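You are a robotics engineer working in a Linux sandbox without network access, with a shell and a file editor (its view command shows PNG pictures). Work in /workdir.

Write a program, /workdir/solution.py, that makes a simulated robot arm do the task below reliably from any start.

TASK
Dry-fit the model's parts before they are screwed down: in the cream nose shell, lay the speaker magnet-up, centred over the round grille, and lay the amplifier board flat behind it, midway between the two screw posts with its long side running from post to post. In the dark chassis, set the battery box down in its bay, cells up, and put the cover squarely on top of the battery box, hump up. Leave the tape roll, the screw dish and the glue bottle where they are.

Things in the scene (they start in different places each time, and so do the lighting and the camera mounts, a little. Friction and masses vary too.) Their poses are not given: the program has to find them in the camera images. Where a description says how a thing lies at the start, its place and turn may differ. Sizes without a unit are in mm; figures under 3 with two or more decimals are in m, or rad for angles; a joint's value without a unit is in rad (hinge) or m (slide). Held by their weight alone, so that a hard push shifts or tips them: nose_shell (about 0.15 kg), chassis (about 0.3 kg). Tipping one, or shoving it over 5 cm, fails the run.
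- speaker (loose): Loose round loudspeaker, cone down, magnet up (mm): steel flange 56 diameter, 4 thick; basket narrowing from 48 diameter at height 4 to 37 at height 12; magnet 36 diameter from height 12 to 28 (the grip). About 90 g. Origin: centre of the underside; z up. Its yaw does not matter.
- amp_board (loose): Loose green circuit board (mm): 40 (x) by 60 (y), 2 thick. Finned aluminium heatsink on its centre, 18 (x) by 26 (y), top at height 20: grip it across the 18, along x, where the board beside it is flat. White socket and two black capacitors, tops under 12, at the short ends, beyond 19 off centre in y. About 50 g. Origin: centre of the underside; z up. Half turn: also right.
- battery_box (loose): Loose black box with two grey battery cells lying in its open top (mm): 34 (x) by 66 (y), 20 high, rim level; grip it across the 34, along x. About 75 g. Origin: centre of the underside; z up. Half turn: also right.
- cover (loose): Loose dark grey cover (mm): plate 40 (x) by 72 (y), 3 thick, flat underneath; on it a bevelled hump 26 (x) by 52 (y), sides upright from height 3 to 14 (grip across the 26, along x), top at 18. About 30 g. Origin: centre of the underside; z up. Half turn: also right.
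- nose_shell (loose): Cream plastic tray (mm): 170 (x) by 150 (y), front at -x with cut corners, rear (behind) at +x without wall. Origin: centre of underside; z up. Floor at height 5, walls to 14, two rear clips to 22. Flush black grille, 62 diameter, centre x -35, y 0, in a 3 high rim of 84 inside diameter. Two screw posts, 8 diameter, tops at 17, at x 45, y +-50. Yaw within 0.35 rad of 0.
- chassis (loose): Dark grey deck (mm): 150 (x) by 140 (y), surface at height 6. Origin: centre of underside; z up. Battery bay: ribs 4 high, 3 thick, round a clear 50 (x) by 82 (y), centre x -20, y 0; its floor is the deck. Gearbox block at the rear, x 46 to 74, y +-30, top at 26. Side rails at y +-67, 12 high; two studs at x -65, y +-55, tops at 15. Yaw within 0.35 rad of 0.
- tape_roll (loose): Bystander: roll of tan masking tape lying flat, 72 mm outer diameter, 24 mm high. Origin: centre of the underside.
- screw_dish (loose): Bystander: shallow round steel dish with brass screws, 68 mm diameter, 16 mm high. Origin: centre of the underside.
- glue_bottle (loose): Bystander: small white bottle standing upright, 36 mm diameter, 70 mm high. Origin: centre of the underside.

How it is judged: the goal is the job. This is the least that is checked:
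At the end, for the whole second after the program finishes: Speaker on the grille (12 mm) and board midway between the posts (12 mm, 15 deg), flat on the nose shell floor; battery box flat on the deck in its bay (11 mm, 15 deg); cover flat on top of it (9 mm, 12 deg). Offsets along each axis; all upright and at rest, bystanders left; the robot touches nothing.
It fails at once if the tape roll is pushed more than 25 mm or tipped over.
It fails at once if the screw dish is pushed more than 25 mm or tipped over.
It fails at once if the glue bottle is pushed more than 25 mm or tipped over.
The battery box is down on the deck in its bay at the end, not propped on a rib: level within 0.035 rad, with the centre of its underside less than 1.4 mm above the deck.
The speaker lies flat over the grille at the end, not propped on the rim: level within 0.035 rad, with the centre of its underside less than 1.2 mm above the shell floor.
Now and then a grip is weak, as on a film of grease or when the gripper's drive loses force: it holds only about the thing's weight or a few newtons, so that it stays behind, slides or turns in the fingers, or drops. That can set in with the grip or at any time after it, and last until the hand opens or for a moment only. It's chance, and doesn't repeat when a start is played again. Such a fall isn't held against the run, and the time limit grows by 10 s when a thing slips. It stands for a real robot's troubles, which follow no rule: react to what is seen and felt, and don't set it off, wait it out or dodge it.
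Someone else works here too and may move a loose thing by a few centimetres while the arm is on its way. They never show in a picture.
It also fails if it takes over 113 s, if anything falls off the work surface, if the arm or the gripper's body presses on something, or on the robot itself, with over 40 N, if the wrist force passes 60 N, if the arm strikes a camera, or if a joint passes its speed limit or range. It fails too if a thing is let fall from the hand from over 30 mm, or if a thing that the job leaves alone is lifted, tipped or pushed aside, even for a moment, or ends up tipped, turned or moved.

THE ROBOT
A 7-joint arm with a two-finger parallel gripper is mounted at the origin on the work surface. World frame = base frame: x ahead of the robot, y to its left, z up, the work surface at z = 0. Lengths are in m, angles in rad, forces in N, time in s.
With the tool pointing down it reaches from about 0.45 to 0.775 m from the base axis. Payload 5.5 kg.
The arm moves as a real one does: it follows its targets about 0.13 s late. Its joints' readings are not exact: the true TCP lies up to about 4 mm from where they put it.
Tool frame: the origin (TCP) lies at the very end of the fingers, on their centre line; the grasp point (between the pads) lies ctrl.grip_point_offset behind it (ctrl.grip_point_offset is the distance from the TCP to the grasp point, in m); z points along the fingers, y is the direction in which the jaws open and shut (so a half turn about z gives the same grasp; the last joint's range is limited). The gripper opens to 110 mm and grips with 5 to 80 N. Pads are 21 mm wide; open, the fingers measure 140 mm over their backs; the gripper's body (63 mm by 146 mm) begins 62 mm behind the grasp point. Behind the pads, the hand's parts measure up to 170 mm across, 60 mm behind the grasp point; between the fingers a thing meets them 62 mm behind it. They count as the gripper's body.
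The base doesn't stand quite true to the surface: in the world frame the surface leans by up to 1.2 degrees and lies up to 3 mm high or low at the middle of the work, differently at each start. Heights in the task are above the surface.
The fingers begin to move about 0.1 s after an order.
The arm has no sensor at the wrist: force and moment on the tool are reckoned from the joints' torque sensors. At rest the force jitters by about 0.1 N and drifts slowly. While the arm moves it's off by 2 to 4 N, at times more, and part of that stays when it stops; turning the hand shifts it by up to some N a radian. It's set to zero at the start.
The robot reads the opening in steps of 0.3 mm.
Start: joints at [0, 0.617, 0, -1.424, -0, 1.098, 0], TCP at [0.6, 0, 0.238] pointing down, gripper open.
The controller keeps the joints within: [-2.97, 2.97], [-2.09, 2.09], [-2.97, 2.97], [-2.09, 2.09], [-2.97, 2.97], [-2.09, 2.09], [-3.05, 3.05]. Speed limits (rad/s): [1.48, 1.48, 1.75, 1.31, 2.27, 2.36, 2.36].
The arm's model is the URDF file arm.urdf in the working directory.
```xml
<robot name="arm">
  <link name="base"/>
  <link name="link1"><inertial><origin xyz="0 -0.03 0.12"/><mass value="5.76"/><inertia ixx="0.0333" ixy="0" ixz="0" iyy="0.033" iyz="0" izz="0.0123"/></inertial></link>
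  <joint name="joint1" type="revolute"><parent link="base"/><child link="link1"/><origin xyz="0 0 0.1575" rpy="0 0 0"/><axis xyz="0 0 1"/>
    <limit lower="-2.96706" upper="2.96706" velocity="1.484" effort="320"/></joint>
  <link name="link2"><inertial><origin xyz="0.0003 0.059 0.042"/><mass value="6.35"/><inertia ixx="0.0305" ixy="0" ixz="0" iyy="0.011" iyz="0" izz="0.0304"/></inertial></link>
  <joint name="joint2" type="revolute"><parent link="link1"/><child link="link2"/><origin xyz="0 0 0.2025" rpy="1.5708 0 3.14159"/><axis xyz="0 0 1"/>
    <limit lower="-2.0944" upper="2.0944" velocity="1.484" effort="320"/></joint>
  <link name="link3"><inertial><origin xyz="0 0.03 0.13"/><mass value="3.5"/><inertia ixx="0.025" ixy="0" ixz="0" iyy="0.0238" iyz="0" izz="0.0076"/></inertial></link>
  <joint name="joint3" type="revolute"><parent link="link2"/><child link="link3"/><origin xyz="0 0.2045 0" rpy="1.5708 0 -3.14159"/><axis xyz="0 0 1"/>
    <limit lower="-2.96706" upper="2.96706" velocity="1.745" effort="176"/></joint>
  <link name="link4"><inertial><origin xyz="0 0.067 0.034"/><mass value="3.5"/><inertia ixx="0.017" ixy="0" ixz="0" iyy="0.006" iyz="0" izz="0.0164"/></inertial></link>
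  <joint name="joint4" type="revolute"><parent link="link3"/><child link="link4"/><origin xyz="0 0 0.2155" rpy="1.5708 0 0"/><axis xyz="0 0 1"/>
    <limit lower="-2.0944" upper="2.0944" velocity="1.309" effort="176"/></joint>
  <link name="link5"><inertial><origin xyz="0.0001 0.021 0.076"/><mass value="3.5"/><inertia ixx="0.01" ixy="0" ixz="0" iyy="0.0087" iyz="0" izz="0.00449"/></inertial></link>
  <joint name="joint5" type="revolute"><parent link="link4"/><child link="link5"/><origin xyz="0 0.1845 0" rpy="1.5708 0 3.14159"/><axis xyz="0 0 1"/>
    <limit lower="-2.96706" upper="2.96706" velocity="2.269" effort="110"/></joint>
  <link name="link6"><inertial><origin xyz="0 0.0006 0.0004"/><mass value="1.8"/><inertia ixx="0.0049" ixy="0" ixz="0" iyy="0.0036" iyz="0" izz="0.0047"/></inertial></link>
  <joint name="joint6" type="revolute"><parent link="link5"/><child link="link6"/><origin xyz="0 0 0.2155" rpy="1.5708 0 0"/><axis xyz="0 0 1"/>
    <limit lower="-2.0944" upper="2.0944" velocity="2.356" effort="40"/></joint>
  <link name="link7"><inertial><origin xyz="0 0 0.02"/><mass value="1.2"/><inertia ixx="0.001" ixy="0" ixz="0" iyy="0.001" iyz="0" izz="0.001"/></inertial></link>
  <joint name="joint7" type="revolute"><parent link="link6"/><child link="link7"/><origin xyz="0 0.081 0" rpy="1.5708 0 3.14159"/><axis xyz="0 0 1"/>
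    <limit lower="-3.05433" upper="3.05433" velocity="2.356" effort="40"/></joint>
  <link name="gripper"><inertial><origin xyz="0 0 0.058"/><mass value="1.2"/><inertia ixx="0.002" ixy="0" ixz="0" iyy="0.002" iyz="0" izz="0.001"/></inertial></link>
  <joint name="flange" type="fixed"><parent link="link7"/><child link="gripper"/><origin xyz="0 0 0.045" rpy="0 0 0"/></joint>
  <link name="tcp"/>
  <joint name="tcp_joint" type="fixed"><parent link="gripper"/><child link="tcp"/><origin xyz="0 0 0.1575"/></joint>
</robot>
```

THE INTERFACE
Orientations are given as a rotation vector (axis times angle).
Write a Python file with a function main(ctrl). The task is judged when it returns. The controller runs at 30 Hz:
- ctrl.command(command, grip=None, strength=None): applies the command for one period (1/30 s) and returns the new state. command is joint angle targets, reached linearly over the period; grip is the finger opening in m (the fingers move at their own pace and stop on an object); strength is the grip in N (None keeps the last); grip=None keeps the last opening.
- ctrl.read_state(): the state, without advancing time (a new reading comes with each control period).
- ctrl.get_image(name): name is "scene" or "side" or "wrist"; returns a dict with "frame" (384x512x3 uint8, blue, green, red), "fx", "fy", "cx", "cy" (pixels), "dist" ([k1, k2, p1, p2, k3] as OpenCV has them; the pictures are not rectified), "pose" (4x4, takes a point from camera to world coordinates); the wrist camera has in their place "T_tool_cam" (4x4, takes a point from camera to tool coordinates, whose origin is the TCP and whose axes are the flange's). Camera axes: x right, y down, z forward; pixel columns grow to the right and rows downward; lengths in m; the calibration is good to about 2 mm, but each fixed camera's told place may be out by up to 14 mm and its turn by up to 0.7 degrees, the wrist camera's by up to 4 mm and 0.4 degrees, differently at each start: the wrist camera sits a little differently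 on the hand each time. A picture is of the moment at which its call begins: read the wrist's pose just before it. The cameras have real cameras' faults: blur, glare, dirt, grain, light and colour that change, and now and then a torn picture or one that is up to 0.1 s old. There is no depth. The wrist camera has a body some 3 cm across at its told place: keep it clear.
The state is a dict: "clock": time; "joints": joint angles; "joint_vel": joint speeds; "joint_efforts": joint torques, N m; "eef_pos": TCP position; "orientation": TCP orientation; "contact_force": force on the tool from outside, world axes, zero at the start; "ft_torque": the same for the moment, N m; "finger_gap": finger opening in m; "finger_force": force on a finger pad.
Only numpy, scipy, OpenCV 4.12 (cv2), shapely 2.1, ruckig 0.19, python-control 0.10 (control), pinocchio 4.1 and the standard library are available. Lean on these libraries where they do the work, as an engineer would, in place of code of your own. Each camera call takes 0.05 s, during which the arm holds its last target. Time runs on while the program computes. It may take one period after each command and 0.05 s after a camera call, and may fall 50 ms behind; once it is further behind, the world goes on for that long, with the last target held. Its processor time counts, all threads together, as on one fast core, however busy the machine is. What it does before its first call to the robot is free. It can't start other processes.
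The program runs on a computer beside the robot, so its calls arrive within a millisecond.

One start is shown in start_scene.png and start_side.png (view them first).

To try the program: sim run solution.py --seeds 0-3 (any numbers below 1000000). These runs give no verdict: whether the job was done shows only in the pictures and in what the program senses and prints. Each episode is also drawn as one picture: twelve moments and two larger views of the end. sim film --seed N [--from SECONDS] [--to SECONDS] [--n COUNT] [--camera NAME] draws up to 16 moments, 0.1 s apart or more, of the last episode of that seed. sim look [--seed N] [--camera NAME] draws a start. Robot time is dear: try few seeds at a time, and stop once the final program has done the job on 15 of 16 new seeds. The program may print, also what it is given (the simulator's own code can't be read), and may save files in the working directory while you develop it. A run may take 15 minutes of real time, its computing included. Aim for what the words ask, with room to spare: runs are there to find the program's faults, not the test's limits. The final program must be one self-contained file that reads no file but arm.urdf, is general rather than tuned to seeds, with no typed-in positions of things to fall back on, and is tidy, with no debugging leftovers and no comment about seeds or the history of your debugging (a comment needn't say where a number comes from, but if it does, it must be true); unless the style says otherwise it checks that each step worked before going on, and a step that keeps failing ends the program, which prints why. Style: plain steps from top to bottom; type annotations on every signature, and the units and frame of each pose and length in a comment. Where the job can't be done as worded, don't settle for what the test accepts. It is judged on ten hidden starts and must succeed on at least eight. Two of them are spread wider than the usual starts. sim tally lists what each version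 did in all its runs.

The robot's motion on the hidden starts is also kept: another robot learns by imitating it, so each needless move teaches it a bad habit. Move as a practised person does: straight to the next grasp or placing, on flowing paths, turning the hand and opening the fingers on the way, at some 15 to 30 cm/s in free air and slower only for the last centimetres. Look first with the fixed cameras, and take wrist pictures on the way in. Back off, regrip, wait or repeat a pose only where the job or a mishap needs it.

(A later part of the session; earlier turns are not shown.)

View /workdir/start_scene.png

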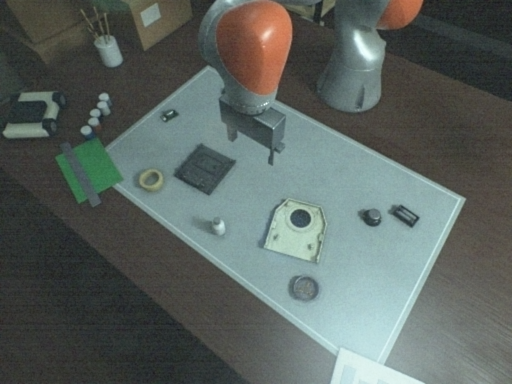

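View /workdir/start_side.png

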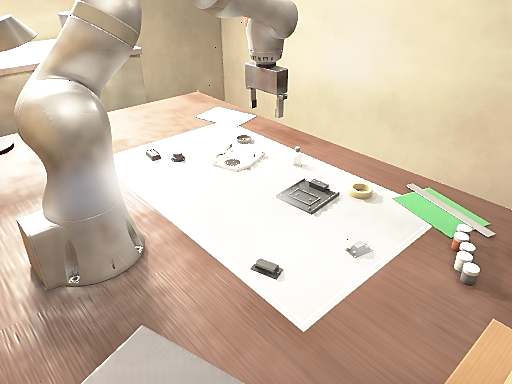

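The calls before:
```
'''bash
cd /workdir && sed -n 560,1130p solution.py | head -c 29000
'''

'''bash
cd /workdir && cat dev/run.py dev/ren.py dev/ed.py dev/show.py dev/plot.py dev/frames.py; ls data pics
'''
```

```text
            pin.framesForwardKinematics(self.model, self.data, joints)
            error = pin.log6(self.data.oMf[self.tcp].actInv(pin.SE3(tool))).vector
            rows = np.vstack([jacobian, 0.02 * np.eye(7)[2], 0.003 * np.eye(7)])
            joints += np.linalg.lstsq(rows, np.r_[error, -0.02 * joints[2], np.zeros(7)], rcond=None)[0]
        return np.clip(joints, self.model.lowerPositionLimit + 0.01, self.model.upperPositionLimit - 0.01)

    def step(self, goal: Array, vertical_speed: float = LIFT_SPEED, ahead: float = 0.0) -> None:
        """Move for one period towards a goal (arm coordinates), running ahead (s) of a coming picture."""
        span, self.owed = PERIOD + ahead + self.owed, ahead
        speeds = np.array([0.2, TRAVEL_SPEED / self.at[RADIUS], vertical_speed, 1.4])
        for profile in (self.sideways, self.vertical):
            self.at[profile.axes] = profile.advance(self.at, goal, speeds, span)
        change = self.solve_joints(to_tool_pose(self.at)) - self.joints
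        self.joints = self.joints + change / max(1.0, np.abs(change / (0.75 * span * self.model.velocityLimit)).max())
        self.state = self.ctrl.command(self.joints, self.opening, GRIP_FORCE)
        self.pushes.append(self.state["contact_force"][2])

    def halt_at(self, height: float) -> None:
        """Stop a slow descent at once, with the target put back to a height (m, world)."""
        self.at[HEIGHT] = height
        self.vertical.halt()

    def move_fingers(self, opening: float) -> None:
        """Stay in place while the fingers go to an opening (m) or stop on something."""
        self.opening, place, gaps = opening, self.at.copy(), [self.gap]
        for _ in range(30):
            self.step(place)
            gaps.append(self.gap)
            if abs(self.gap - opening) < 0.004 or (len(gaps) > 7 and np.ptp(gaps[-3:]) < 0.0005):
                return

    def lift(self, height: float, clear: float) -> None:
        """Head straight up for a height, returning while still rising once past clear (both m, world)."""
        goal = self.at.copy()
        goal[HEIGHT] = height
        while self.at[HEIGHT] < clear:
            self.step(goal)

    def stop(self) -> None:
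        """Come to rest, rising a little more."""
        goal = self.at + [0, 0, 0.04, 0]
        for _ in range(15):
            self.step(goal)

    def calibrate_camera(self) -> None:
        """Correct the wrist camera's told pose by where it sees the open fingers."""
        fits = []
        while len(fits) < 3 and not any(fit.match > 0.38 for fit in fits):
            image = self.ctrl.get_image("wrist")
            told = np.asarray(image["T_tool_cam"])
            fits.append(fit_fingers(View(image, told), self.gap))
        best = max(fits, key=lambda fit: fit.match)
        self.camera = np.linalg.inv(best.pose) @ told if best.match > 0.22 else told

    def wrist_view(self) -> View:
        """A wrist picture with the fingers masked."""
        self.state = self.ctrl.read_state()
        view = View(self.ctrl.get_image("wrist"), self.tool @ self.camera)
        return view.without([apply(self.tool, solid.corners) for solid in finger_solids(self.gap)])

    def fixed_view(self, name: str) -> View:
        """A picture from a fixed camera with the arm masked."""
        image = self.ctrl.get_image(name)
        pin.forwardKinematics(self.model, self.data, np.array(self.state["joints"]))
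        centres = [np.zeros(3)] + [self.data.oMi[joint].translation for joint in (2, 4, 6, 7)]
        links = [np.vstack([start + radius * BALL, end + radius * BALL])
                 for start, end, radius in zip(centres, centres[1:], (0.115, 0.095, 0.085, 0.06))]
        hand = [solid.corners for solid in [prism(rect(63, 146), -160, -74)] + finger_solids(self.gap)]
        hand.append(self.camera[:3, 3] + 0.02 * BALL)
        return View(image, np.asarray(image["pose"])).without(links + [apply(self.tool, body) for body in hand])


# ---------------------------------------------------------------- knowing where things are

LEAST_MATCH = 0.15     # of a fit that is believed
LEAST_LIKENESS = 0.66  # of a patch that may be a part
LEAST_LEAN = 0.1       # rad; a part that seems to lean less is taken to be level


def levelled(pose: Array) -> Array:
    """The pose without its lean."""
    return make_pose(pose[:3, 3], yaw_of(pose))


@dataclass(eq=False)
class Thing:
    """A thing's shape and what is known of its pose."""
    name: str
    shape: Shape
    pose: Array | None = None
    fixes: list[Array] = field(default_factory=list)  # poses from the latest wrist pictures
    sure: bool = False                                # the latest fix agrees with an earlier one
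    misses: int = 0                                   # wrist pictures since it was last sure
    handled: bool = False                             # it has been in the hand, so may lie on anything

    def shift(self, first: Array, second: Array) -> float:
        """Largest sideways distance (m) of a point of the thing between two poses."""
        turn = 0.0 if self.shape is SPEAKER else wrap_half_turn(yaw_of(first) - yaw_of(second))
        return float(np.linalg.norm((first - second)[:2, 3]) + abs(turn) * self.shape.radius)

    def expect_at(self, pose: Array | None) -> None:
        """Start afresh from a guessed pose."""
        self.pose, self.fixes, self.sure, self.misses = pose, [], False, 0

    def note(self, fix: Array | None) -> None:
        """Take in the pose from a wrist picture; one that stands alone may be from a late or torn picture."""
        agreeing = [old for old in self.fixes[-2:] if fix is not None
                    and self.shift(fix, old) < 0.005 and abs(fix[2, 3] - old[2, 3]) < 0.005]
        was_sure, self.sure = self.sure, bool(agreeing)
        self.misses = 0 if self.sure else self.misses + 1
        if fix is None:
            return
        self.fixes.append(fix)
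        if self.sure or not was_sure:
            self.pose = fix.copy()
            self.pose[:3, 3] = np.median([pose[:3, 3] for pose in agreeing + [fix]], axis=0)


@dataclass(eq=False, kw_only=True)
class Part(Thing):
    """A thing to be fitted; the jaws close along its x axis."""
    tray: Thing
    seat: Array                        # pose it should have, in its tray's frame
    width: float                       # m across the grip
    tip_heights: tuple[float, float]   # m above its underside: usual and highest place of the fingertips
    goes_on: "Part | None" = None
    rests_at: Array | None = None      # pose in its tray's frame, once it is seen to be seated
    recognised: bool = False           # a wrist picture has shown that it is this part
    mishaps: int = 0

    def target(self) -> Array:
        """Pose at which to set it down."""
        if self.goes_on is None:
            return self.tray.pose @ self.seat
        below = self.goes_on.rests_at
        return self.tray.pose @ make_pose([*below[:2, 3], self.seat[2, 3]], yaw_of(below))

    def is_seated(self) -> bool:
        """Whether it lies where it belongs, close enough to be clear of ribs and rims."""
        target = self.target()
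        return (self.shift(self.pose, target) < 0.007 and lean_of(self.pose) < LEAST_LEAN
                and abs(self.pose[2, 3] - target[2, 3]) < 0.005)


@dataclass
class Bench:
    """The things of the job and the surface they lie on."""
    trays: list[Thing]
    parts: list[Part]
    soundings: dict[Thing, Array] = field(default_factory=dict)  # m, world: where each met the surface
    decoys: list[Array] = field(default_factory=list)            # m, world: patches that proved to be no part

    def to_fit(self) -> list[Part]:
        """Parts not yet seated."""
        return [part for part in self.parts if part.rests_at is None]

    def others(self, thing: Thing) -> list[Thing]:
        """All the other things that have been found."""
        return [other for other in self.trays + self.parts if other is not thing and other.pose is not None]

    def surface(self, place: Array, without: Thing | None = None) -> tuple[float, float]:
        """Height of the surface at a place (x, y in m, world) and its uncertainty (both m)."""
        points = np.array([point for thing, point in self.soundings.items() if thing is not without]).reshape(-1, 3)
        middle, noise = np.array([np.mean(REACH), 0.0]), 0.0015
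        terms = np.c_[np.ones(len(points)), points[:, :2] - middle]
        covariance = np.linalg.inv(np.diag(np.array([0.003, 0.012, 0.012]) ** -2) + terms.T @ terms / noise ** 2)
        here = np.r_[1.0, place - middle]
        return here @ covariance @ terms.T @ points[:, 2] / noise ** 2, np.sqrt(here @ covariance @ here + noise ** 2)

    def tops(self, places: Array, thing: Thing) -> Array:
        """Height (m, world) of the surface, or whatever else than the thing lies on it, at places (m, world)."""
        centre = places[:, :2].mean(axis=0)
        heights = np.full(len(places), self.surface(centre)[0])
        for other in self.others(thing):
            if np.linalg.norm(other.pose[:2, 3] - centre) < other.shape.radius + 0.06:
                local = apply(np.linalg.inv(levelled(other.pose)), places)[:, :2]
                heights = np.maximum(heights, other.pose[2, 3] + other.shape.heights_at(local))
        return heights

    def resting_height(self, thing: Thing, pose: Array) -> tuple[float, bool]:
        """Height (m, world) at which a thing so posed would rest, and whether it would stay so."""
        if not thing.handled:
            return self.surface(pose[:2, 3], thing)[0], True
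        underside = apply(pose, thing.shape.underside)
        gaps = underside[:, 2] - self.tops(underside, thing)
        contacts = MultiPoint(underside[gaps < gaps.min() + 0.0015, :2]).convex_hull
        return pose[2, 3] - gaps.min(), contacts.distance(Point(pose[:2, 3])) < 0.004


def locate(view: View, thing: Thing, yaws: Array, bench: Bench, may_lean: bool = False) -> Array | None:
    """Pose of a thing near where it is expected in a wrist picture, if it shows."""
    reach = min(0.06 + 0.01 * thing.misses, 0.12)
    surface, doubt = bench.surface(thing.pose[:2, 3], thing)  # doubt: m, of its resting height
    if thing.handled and bench.resting_height(thing, thing.pose)[0] > surface + 0.004:
        doubt = 0.001  # on a tray, whose height has been measured

    def settled(pose: Array, raised: float = 0.0) -> Array:
        """The pose slid along the line of sight to its resting height, plus raised (m)."""
        sight = pose[:3, 3] - view.eye
        rise = bench.resting_height(thing, pose)[0] + raised - pose[2, 3]
        return make_pose(sight * rise / sight[2]) @ pose

    def rated(start: Array) -> tuple[float, Fit]:
        """The fit from a start, and its worth: less if it is far off, leans, or could not be at rest."""
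        lean = 0.08 if lean_of(start) > LEAST_LEAN else 0.012
        fit = refine(view, thing.shape, start, np.array([0.008, 0.008, 1.5 * doubt, lean, lean, 0.2]))
        height, stable = bench.resting_height(thing, fit.pose)
        afloat = (fit.pose[2, 3] - height) / (0.002 + 2 * doubt)
        astray = np.linalg.norm((fit.pose - thing.pose)[:2, 3]) / (1.2 * reach)
        odds = np.exp(-0.5 * (afloat ** 2 + astray ** 2)) * (1 if stable else 0.65) * (1 - 0.4 * lean_of(fit.pose))
        return fit.match * np.sqrt(fit.in_view) * odds, fit

    expected = settled(thing.pose) if thing.fixes else make_pose(
        [0, 0, bench.resting_height(thing, thing.pose)[0] - thing.pose[2, 3]]) @ thing.pose
    found = search(view, thing.shape, expected[:3, 3], (reach, reach), yaws, 0.0025, 3 if may_lean else 2)
    fits = [rated(start) for start in [expected] + [settled(pose) for pose in found]]
    best = max(fits, key=lambda fit: fit[0])[1].pose
    starts = [settled(best, raised) for raised in (-1.5 * doubt, 1.5 * doubt)]
    if may_lean:
        leans = [np.r_[0, 0, 0, tip, 0] for tip in ((0.2, 0), (-0.2, 0), (0, 0.2), (0, -0.2))]
        starts += [settled(levelled(best) @ pin.exp6(tip).homogeneous) for tip in leans]
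    worth, fit = max(fits + [rated(start) for start in starts], key=lambda fit: fit[0])
    if fit.match < LEAST_MATCH or worth < LEAST_MATCH / 2:
        return None
    return fit.pose if lean_of(fit.pose) > LEAST_LEAN else levelled(fit.pose)


def look_at_tray(view: View, tray: Thing, bench: Bench) -> None:
    """Update the pose of a tray, and of the parts seated in it, from a wrist picture."""
    seated = [part for part in bench.parts if part.tray is tray and part.rests_at is not None]
    view = view.without([apply(part.pose, part.shape.corners) for part in seated])
    tray.note(locate(view, tray, yaw_of(tray.pose) + np.linspace(-0.16, 0.16, 5), bench))
    if tray.sure:
        bench.soundings[tray] = tray.pose[:3, 3].copy()
    for part in seated:
        part.pose = tray.pose @ part.rests_at


def look_at_part(view: View, part: Part, bench: Bench) -> None:
    """Update the pose of a part from a wrist picture."""
    yaws = np.zeros(1) if part.shape is SPEAKER else np.arange(16) * np.pi / 16
    if part.handled:
        for tray in bench.trays:
            if not tray.sure and np.linalg.norm((tray.pose - part.pose)[:2, 3]) < tray.shape.radius:
                look_at_tray(view, tray, bench)
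        part.note(locate(view, part, yaws, bench, may_lean=True))
        return
    known = bench.trays + [other for other in bench.parts if other.recognised and other is not part]
    view = view.without([apply(other.pose, other.shape.corners) for other in known])
    part.note(locate(view, part, yaws, bench))
    if part.sure:
        if not part.recognised:
            recognise(view, part, bench)
        bench.soundings[part] = part.pose[:3, 3].copy()


def recognise(view: View, part: Part, bench: Bench) -> None:
    """Check close up which part this is; if the fixed cameras mixed two up, exchange them."""
    doubtful = [other for other in bench.parts if not other.recognised]
    scores, poses = likeness(view, [other.shape for other in doubtful] + [DISH], part.pose[:3, 3])
    scores[doubtful.index(part)] += 0.04  # the fixed cameras' say
    best = scores.argmax()
    if best == len(doubtful) or scores[best] < LEAST_LIKENESS:
        raise Lost("the thing taken for it is no part")
    actual = doubtful[best]
    actual.recognised = True
    if actual is not part:
        part.expect_at(actual.pose)
        actual.expect_at(poses[best])
        raise Mishap(f"the thing taken for it is the {actual.name}")


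def find_trays(view: View, trays: list[Thing]) -> None:
    """Look for the trays all over the space in front of the arm, masking each as it is found."""
    for tray in trays:
        middle = np.array([np.mean(REACH), 0.0, 0.0])
        tray.expect_at(search(view, tray.shape, middle, (0.21, 0.39), np.linspace(-0.36, 0.36, 9), 0.003, 1)[0])
        view = view.without([apply(tray.pose, tray.shape.corners)])


def sightings(view: View, parts: list[Part], bench: Bench) -> list[tuple[Array, list[Array]]]:
    """For each dark patch that may be one of the parts, its likeness to each and the pose it would have."""
    view = view.without([apply(thing.pose, thing.shape.corners) for thing in bench.trays + bench.parts
                         if thing.pose is not None])
    spots = [spot for spot in dark_spots(view) if all(np.linalg.norm(spot - decoy) > 0.045 for decoy in bench.decoys)]
    found = [likeness(view, [part.shape for part in parts] + [DISH], spot) for spot in spots[:9]]
    return [(scores[:-1], poses[:-1]) for scores, poses in found if scores[:-1].max() > max(LEAST_LIKENESS, scores[-1])]


def find_parts(scene: View, side: View, bench: Bench) -> None:
    """Find the parts whose place is unknown in the fixed pictures; the side one shows what the arm hides."""
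    parts = [part for part in bench.parts if part.pose is None]
    spots, from_side = sightings(scene, parts, bench), sightings(side, parts, bench)
    offsets = np.array([[(a[0] - b[0])[:3, 3] for _, b in from_side] for _, a in spots])
    offsets = offsets.reshape(len(spots), len(from_side), 3)
    apart = np.minimum(np.linalg.norm(offsets, axis=2), 0.07)
    pairs = {j: i for i, j in zip(*linear_sum_assignment(apart ** 2)) if apart[i, j] < 0.07}
    side_to_scene = make_pose(np.median([offsets[i, j] for j, i in pairs.items()] or [np.zeros(3)], axis=0))
    for j, (scores, poses) in enumerate(from_side):
        if j in pairs:
            spots[pairs[j]][0][:] += 0.4 * (scores - scores.max()) + 0.02
        elif not scene.is_usable(scene.project(poses[0][:3, 3] + 0.03 * BALL)).all():
            spots.append((scores, [side_to_scene @ pose for pose in poses]))
    if spots:
        for i, k in zip(*linear_sum_assignment([scores for scores, _ in spots], maximize=True)):
            parts[k].expect_at(spots[i][1][k])


def align_with_wrist(view: View, bench: Bench) -> None:
    """Take out the scene camera's offset, as shown by the trays that are also in a wrist picture."""
    fixes = {tray: locate(view, tray, yaw_of(tray.pose) + np.linspace(-0.08, 0.08, 3), bench) for tray in bench.trays
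             if view.is_usable(view.project(apply(tray.pose, tray.shape.points))).mean() > 0.4}
    fixes = {tray: fix for tray, fix in fixes.items() if fix is not None and tray.shift(fix, tray.pose) < 0.04}
    if fixes:
        offset = make_pose(np.mean([(fix - tray.pose)[:3, 3] for tray, fix in fixes.items()], axis=0))
        for thing in bench.trays + bench.parts:
            if thing.pose is not None:
                thing.expect_at(fixes.get(thing, offset @ thing.pose))
        bench.soundings.update({tray: fix[:3, 3].copy() for tray, fix in fixes.items()})


# ---------------------------------------------------------------- the steps of the job

CRUISE = 0.09      # m above a grasp or placing; clears the glue bottle, the tallest thing
CLEAR = 0.035      # m above a grasp or placing from where the hand may move sideways
SLACK = 0.010      # m between each open finger and the part
MOST_MISHAPS = 5   # per part
IN_FINGERS = np.array([0.0005, 0.005, 0.005, 0.12, 0.005, 0.005])  # freedom of a held part, see refine()


def hand_goal(pose: Array, grip: Array, is_round: bool, twist: float) -> Array:
    """Arm coordinates for a part at a level pose, turned as near to a twist (rad) as its symmetry allows.

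    grip: pose of the tool in the part's frame.
    """
    plain = to_coordinates(pose @ grip)[TWIST]
    wanted = twist if is_round else twist + wrap_half_turn(plain - twist)
    if abs(wanted) > 2.9:
        wanted -= np.copysign(np.pi, wanted)
    return to_coordinates(pose @ make_pose([0, 0, 0], wanted - plain) @ grip)


def home_in(arm: Arm, thing: Thing, aim: Callable[[float], Array], look: Callable[[View], None],
            is_over: Callable[[], bool], press: float) -> float | None:
    """Glide over a goal and down to it in one motion, correcting it with wrist pictures of a thing.

    aim gives the goal (arm coordinates) nearest to a twist (rad), look takes in a picture, and is_over
    says whether to break off. The descent ends on contact, or press (m) below the goal.
    Returns the height (m) above the goal at which it ended, or None if it was broken off.
    """
    twist, since_picture, deadline = arm.at[TWIST], 0, arm.state["clock"] + 12
    while thing.misses < 12 and arm.state["clock"] < deadline:
        if is_over():
            return None
        goal = aim(twist)
        twist, floor = goal[TWIST], goal[HEIGHT]
        if thing.sure and not REACH[0] - 0.005 < goal[RADIUS] < REACH[1] + 0.005:
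            raise GiveUp(f"the {thing.name} is out of reach")
        goal[RADIUS] = np.clip(goal[RADIUS], *REACH)
        aside = float(np.linalg.norm((goal - arm.at) * [1, goal[RADIUS], 0, 0.04]))
        above, height = arm.at[HEIGHT] - floor, arm.tool[2, 3] - floor  # m, as ordered and as read
        if height < 0.025 and arm.push > (2.0 if height < 0.006 else 6.0):
            arm.halt_at(arm.tool[2, 3] + 0.001)
            return height
        if thing.sure and aside < 0.003 and abs(height + press) < 0.001:
            return height

        # The hand sinks along a funnel over the goal, and enters its neck once the pictures agree.
        # It climbs only to travel, to get clear for a correction, or to widen its view.
        funnel = np.interp(aside, [0.004, 0.01, 0.02, 0.04, 0.5], [-press, CLEAR, 0.07, CRUISE, 0.25])
        least = CRUISE if aside > 0.06 else CLEAR if aside > 0.01 else -press
        if not thing.sure:
            funnel = max(funnel, CLEAR)
            least = least if thing.misses < 4 else min(0.025 * thing.misses, 0.17)
        goal[HEIGHT] = floor + max(least, min(funnel, above))
        if aside > 0.01 and above < 0.02:
            goal[arm.sideways.axes] = arm.at[arm.sideways.axes]
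        sinking = np.interp(above, [0.0, 0.04, 0.08, 0.12], [0.012, 0.1, 0.13, LIFT_SPEED])
        if thing.handled and above < CLEAR:  # after a mishap the fingers may meet something
            sinking = min(sinking, 0.025)
        speed = LIFT_SPEED if goal[HEIGHT] > arm.at[HEIGHT] + 0.003 else sinking

        since_picture += 1
        picture = since_picture >= 4 and aside < 0.05 and arm.sweep < 0.16 and (above > 0.005 or not thing.sure)
        arm.step(goal, speed, SHUTTER / 2 if picture else 0.0)
        if picture:
            since_picture = 0
            look(arm.wrist_view())
    raise Lost(f"the wrist camera cannot make out the {thing.name}")


def plan_grasp(part: Part, bench: Bench, twist: float) -> Array:
    """Arm coordinates of a grasp near a twist (rad) at which the open fingers clear the things around."""
    is_round, (usual, highest) = part.shape is SPEAKER, part.tip_heights
    # Points (m, tool frame) under the open fingers, and a little beyond.
    across = part.width / 2 + np.linspace(0.002, SLACK + 0.018, 9)
    fingers = np.array(list(product(np.linspace(-0.013, 0.013, 7), np.r_[across, -across], [0.0])))
    grip = make_pose([0, 0, usual + 0.02 * np.sin(lean_of(part.pose))], np.pi / 2) @ TOOL_DOWN
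    centre = make_pose(apply(part.pose, np.array([0, 0, usual + 0.004])) - [0, 0, usual + 0.004], yaw_of(part.pose))
    options = []
    for turn in (0, 0.4, -0.4, 0.8, -0.8, 1.2, -1.2, 1.6) if is_round else (0,):
        goal = hand_goal(centre, grip, is_round, twist + turn)
        goal[HEIGHT] = max(goal[HEIGHT], bench.tops(apply(to_tool_pose(goal), fingers), part).max() + 0.002)
        options.append(goal)
    goal = min(options, key=lambda option: round(option[HEIGHT], 4))
    goal[HEIGHT] = min(goal[HEIGHT], part.pose[2, 3] + highest)
    return goal


def pick_up(arm: Arm, part: Part, bench: Bench) -> Array | None:
    """Grasp a part and start lifting it.

    Returns its pose in the tool frame, or None if it is found lying in its seat already.
    """
    def look(view: View) -> None:
        nonlocal grasp
        look_at_part(view, part, bench)
        grasp = plan_grasp(part, bench, grasp[TWIST])

    def is_seated() -> bool:
        return part.sure and part.tray.sure and part.is_seated()

    arm.opening = part.width + 2 * SLACK
    part.expect_at(part.pose)
    grasp = plan_grasp(part, bench, arm.at[TWIST])
    if home_in(arm, part, lambda _: grasp.copy(), look, is_seated, 0.0) is None:
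        return None
    if arm.tool[2, 3] > part.pose[2, 3] + part.tip_heights[1] + 0.002:
        arm.lift(arm.at[HEIGHT] + CLEAR, arm.at[HEIGHT] + 0.02)
        raise Mishap("a finger met something on the way down")
    arm.move_fingers(0.0)
    part.handled = True
    if abs(arm.gap - part.width) > 0.003:
        closed_to = arm.gap
        arm.move_fingers(part.width + 2 * SLACK)
        arm.lift(arm.at[HEIGHT] + CRUISE, arm.at[HEIGHT] + CLEAR)
        raise Mishap(f"the fingers closed to {closed_to * 1000:.0f} mm")
    if any(other.pose is None for other in bench.parts):  # the arm now hides another part of the table
        find_parts(arm.fixed_view("scene"), arm.fixed_view("side"), bench)
    held = TOOL_DOWN @ make_pose([0, 0, 0], -np.pi / 2)  # the jaws centre and square the part
    held[[0, 2], 3] = apply(np.linalg.inv(arm.tool), part.pose[:3, 3])[[0, 2]]
    arm.lift(arm.at[HEIGHT] + CRUISE, arm.at[HEIGHT] + CLEAR)
    return held


def set_down(arm: Arm, part: Part, held: Array, bench: Bench) -> None:
    """Carry a part to its seat, lower it until it touches and let go. held: its pose in the tool frame."""
    last_seen, last_held = held, part.pose  # in the tool frame and in the world

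    def aim(twist: float) -> Array:
        tool = to_tool_pose(arm.at)
        hanging = levelled(tool @ held)
        hanging[2, 3] = apply(tool @ held, part.shape.corners)[:, 2].min()
        return hand_goal(part.target(), np.linalg.inv(hanging) @ tool, part.shape is SPEAKER, twist)

    def look(view: View) -> None:
        nonlocal held, last_seen
        fit = refine(view, part.shape, arm.tool @ held, IN_FINGERS)
        look_at_tray(view.without([apply(fit.pose, part.shape.corners)]), part.tray, bench)
        seen = np.linalg.inv(arm.tool) @ fit.pose
        slid, unsteady = (np.linalg.norm(apply(seen - old, part.shape.corners), axis=1).max()
                          for old in (held, last_seen))
        if fit.match > LEAST_MATCH and slid > 0.006 and unsteady < 0.003:
            held = seen
        last_seen = seen

    def has_slipped() -> bool:
        nonlocal last_held
        if arm.gap < part.width - 0.004:
            return True
        last_held = arm.tool @ held
        return False

    part.tray.expect_at(part.tray.pose)
    try:
        ended = home_in(arm, part.tray, aim, look, has_slipped, 0.004)
    except Lost as lost:
        raise GiveUp(str(lost)) from lost
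    part.expect_at(levelled(last_held))
    if ended is None:
        part.pose[2, 3] = bench.resting_height(part, part.pose)[0]
        raise Mishap("it slipped from the fingers")
    arm.move_fingers(part.width + 2 * SLACK)


def confirm_seated(arm: Arm, part: Part, bench: Bench) -> None:
    """Check in a wrist picture that a part just let go lies in its seat."""
    let_go_at = part.pose
    for _ in range(3):
        part.expect_at(let_go_at)
        part.note(locate(arm.wrist_view(), part, np.array([yaw_of(let_go_at)]), bench))
        if part.fixes and part.is_seated():
            return
    arm.lift(arm.at[HEIGHT] + CRUISE, arm.at[HEIGHT] + CLEAR)
    raise Mishap("it did not come to rest in its seat")


def fit_part(arm: Arm, part: Part, bench: Bench) -> None:
    """Take one part to its seat and leave it there, with the hand on its way up."""
    held = pick_up(arm, part, bench)
    if held is not None:
        set_down(arm, part, held, bench)
        confirm_seated(arm, part, bench)
    part.rests_at = levelled(np.linalg.inv(part.tray.pose) @ part.pose)
    x, y = apply(np.linalg.inv(part.target()), part.pose[:3, 3])[:2] * 1000
    print(f"{part.name}: seated, seen {x:+.1f} mm and {y:+.1f} mm off centre")
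    grasp_height = part.pose[2, 3] + part.tip_heights[0]
    arm.lift(grasp_height + CRUISE, grasp_height + CLEAR)


def next_part(arm: Arm, bench: Bench) -> Part:
    """The nearest part that can be fitted now, after another look round if none has been found."""
    for _ in range(3):
        ready = [part for part in bench.to_fit()
                 if part.pose is not None and (part.goes_on is None or part.goes_on.rests_at is not None)]
        if ready:
            return min(ready, key=lambda part: (not part.handled, np.linalg.norm((part.pose - arm.tool)[:2, 3])))
        arm.stop()
        find_parts(arm.fixed_view("scene"), arm.fixed_view("side"), bench)
    raise GiveUp("no camera shows the " + " or ".join(part.name for part in bench.to_fit() if part.pose is None))


def lay_out_bench() -> Bench:
    """The job: which part goes where (seats in m, in the tray's frame) and how it is held (m)."""
    shell, chassis = Thing("nose shell", SHELL), Thing("chassis", CHASSIS)
    speaker = Part("speaker", SPEAKER, tray=shell, seat=make_pose([-0.035, 0, 0.005]),
                   width=0.036, tip_heights=(0.015, 0.023))
    board = Part("amplifier board", BOARD, tray=shell, seat=make_pose([0.045, 0, 0.005]),
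                 width=0.018, tip_heights=(0.007, 0.016))
    battery = Part("battery box", BATTERY, tray=chassis, seat=make_pose([-0.02, 0, 0.006]),
                   width=0.034, tip_heights=(0.008, 0.016))
    cover = Part("cover", COVER, tray=chassis, seat=make_pose([-0.02, 0, 0.026]), goes_on=battery,
                 width=0.026, tip_heights=(0.007, 0.011))
    return Bench([chassis, shell], [speaker, board, battery, cover])


def main(ctrl: Any) -> None:
    """Look round, then fit the parts one by one."""
    bench, arm = lay_out_bench(), Arm(ctrl)
    arm.calibrate_camera()
    scene = arm.fixed_view("scene")
    find_trays(scene, bench.trays)
    find_parts(scene, arm.fixed_view("side"), bench)
    align_with_wrist(arm.wrist_view(), bench)
    try:
```

```text
import sys,time,pickle,builtins,numpy as np
src=open('/workdir/solution.py').read()
import types
S=types.ModuleType('solution'); sys.modules['solution']=S; exec(compile(src,'solution.py','exec'),S.__dict__)
class C:
    def __init__(s,c): s.c=c; s.log=[]; s.grip_point_offset=c.grip_point_offset; s.t=0
    def read_state(s): return s.c.read_state()
    def command(s,q,g=None,f=None):
        st=s.c.command(q,g,f); s.t=st['clock']; s.log.append(('cmd',np.array(q),g,st)); return st
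    def get_image(s,n):
        st=s.c.read_state(); im=s.c.get_image(n); s.log.append(('img',n,im,st)); return im
def main(ctrl):
    c=C(ctrl)
    def pr(*a): c.log.append(('msg',c.t,' '.join(map(str,a)))); print('%.1f'%c.t,*a)
    S.print=pr
    ol=S.locate
    def loc(view,thing,*a,**k):
        t=time.process_time(); p=thing.pose.copy(); r=ol(view,thing,*a,**k); c.log.append(('loc',thing.name,p,r,view.camera,np.packbits(view.usable),time.process_time()-t,k)); return r
    S.locate=loc
    orf=S.refine
    def rf(view,sh,st,fr):
        r=orf(view,sh,st,fr)
        if fr is S.IN_FINGERS: c.log.append(('hand',st,r.pose,r.match,r.in_view))
        return r
    S.refine=rf
    ok=S.likeness
    def lk(view,shapes,spot):
        r=ok(view,shapes,spot)
        if view.eye[2]<.45: c.log.append(('msg',c.t,'likeness %s'%np.round(r[0],2)))
        return r
    S.likeness=lk
    try: S.main(c)
    finally:
        k=str(time.time_ns()); pickle.dump(c.log,open(f'/workdir/data/run_{k}.pkl','wb')); print(k)
import sys,re,os,glob
seed=None
for l in sys.stdin:
    print(l,end='')
    m=re.match(r'seed (\d+):',l)
    if m: seed=m.group(1)
    m=re.match(r'\s+(\d{19})\s*$',l)
    if m:
        for f in glob.glob(f'/workdir/data/*_{m.group(1)}.pkl'):
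            os.rename(f,'/workdir/data/'+os.path.basename(f)[0]+seed+'.pkl')
s=open('/workdir/solution.py').read()
def rep(a,b):
    global s
    assert s.count(a)==1,(a,s.count(a)); s=s.replace(a,b)
def between(a,b,new):
    global s
    i=s.index(a); j=s.index(b,i); s=s[:i]+new+s[j:]
def save(): open('/workdir/solution.py','w').write(s)
from common import *
np.set_printoptions(precision=1)
log=load('r'+sys.argv[1]); t0,t1=(float(x) for x in sys.argv[2:4]) if len(sys.argv)>2 else (0,999); t=0
every=int(sys.argv[4]) if len(sys.argv)>4 else 1; n=0
for l in log:
    if l[0]=='cmd': t=l[3]['clock']
    if not t0<=t<=t1: continue
    if l[0]=='cmd':
        s=l[3]; n+=1
        if every and n%every==0: print('%.2f'%t,s['eef_pos']*1000,'yaw %.0f'%np.degrees(yaw_of(TT(s)@TOOL_DOWN)),'F',s['contact_force'],'gap %.1f ff %.1f'%(s['finger_gap']*1e3,s['finger_force']))
    elif l[0]=='loc': print('   %.2f LOC'%t,l[1],None if l[3] is None else (l[3][:3,3]*1000,np.degrees([yaw_of(l[3]),lean_of(l[3])])),'%.0fms'%(l[6]*1e3))
    elif l[0]=='hand': print('   HAND',(np.linalg.inv(l[1])@l[2])[:3,3]*1000,np.degrees(pin.log3((np.linalg.inv(l[1])@l[2])[:3,:3])),'%.2f %.2f'%l[3:5])
    elif l[0]=='msg': print('   MSG',l[2])
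from common import *
rows=[]
for sd in sys.argv[1:]:
    log=load('r'+sd); C=[l[3] for l in log if l[0]=='cmd']; t=np.array([s['clock'] for s in C]); P=np.array([s['eef_pos'] for s in C])
    g=np.full((230,1800,3),255,'u1'); k=1800/max(t[-1],36)
    v=np.r_[0,np.linalg.norm(np.diff(P[:,:2],axis=0),axis=1)/np.diff(t)]
    for y,c in((P[:,2]*1000+20,(0,0,0)),(v*500+20,(255,100,0)),(np.array([s['finger_gap'] for s in C])*1000+20,(0,160,0)),(np.array([s['contact_force'][2] for s in C])*3+120,(0,0,255)),(np.array([s['finger_force'] for s in C])*2+180,(200,0,200))):
        cv2.polylines(g,[(np.c_[t*k,229-y]*8).astype('i4')],False,c,1,cv2.LINE_AA,3)
    for l in log:
        if l[0]=='img': tt=l[3]['clock']
        if l[0]=='loc': cv2.circle(g,(int(tt*k),224),2,(0,0,255) if l[3] is None else (0,0,0),-1)
    for s in range(0,int(t[-1]),5): cv2.putText(g,str(s) if s else 's'+sd,(int(s*k),12),0,.45,(0,0,0))
    g[-1]=0; rows.append(g)
grid(rows,1,'p')
from common import *
SH={'speaker':SPEAKER,'amplifier board':BOARD,'battery box':BATTERY,'cover':COVER,'nose shell':SHELL,'chassis':CHASSIS}
def items(seed):
    log=load(f'r{seed}'); prev=[]
    for l in log:
        if l[0]=='cmd': prev=prev[-1:]+[l[3]]
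        if l[0]=='img': im,st=l[2],l[3]
        if l[0]=='loc':
            v=View(im,l[4]); v.usable=np.unpackbits(l[5]).reshape(384,512)
            yield st,im,v,l
if __name__=='__main__':
    ims=[]; t0,t1=map(float,sys.argv[2:4])
    for st,im,v,l in items(sys.argv[1]):
        if t0<=st['clock']<=t1:
            g=im['frame']//np.where(v.usable>0,1,1).astype('u1')[...,None]
            if l[3] is not None: draw(g,v,SH[l[1]],l[3])
            cv2.putText(g,'%.2f %s h%.0f'%(st['clock'],l[1],st['eef_pos'][2]*1e3),(5,20),0,.6,(255,0,0),2); ims.append(g)
    k=max(1,-(-len(ims)//12)); grid(ims[::k],4 if len(ims)>9 else 3)
data:
h0.pkl
h5.pkl
h7.pkl
r0.pkl
r0a.pkl
r1.pkl
r1a.pkl
r2.pkl
r2a.pkl
r3.pkl
r3a.pkl
r4.pkl
r4a.pkl
s0.pkl
s1.pkl
s10.pkl
s11.pkl
s12.pkl
s13.pkl
s14.pkl
s15.pkl
s16.pkl
s17.pkl
s18.pkl
s19.pkl
s2.pkl
s3.pkl
s4.pkl
s5.pkl
s6.pkl
s7.pkl
s8.pkl
s9.pkl
spots.pkl

pics:
film_21_0.png
film_22_7.png
film_23_5.png
film_25_0.png
film_25_1.png
film_26_0.png
film_30_1.png
film_30_2.png
film_30_3.png
film_30_4.png
film_32_1.png
film_32_2.png
h0.png
h5.png
h7.png
look_1.png
look_2.png
m_scene0.png
m_scene1.png
m_side0.png
m_side1.png
m_wrist0.png
m_wrist1.png
p.png
r.png
r2.png
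```

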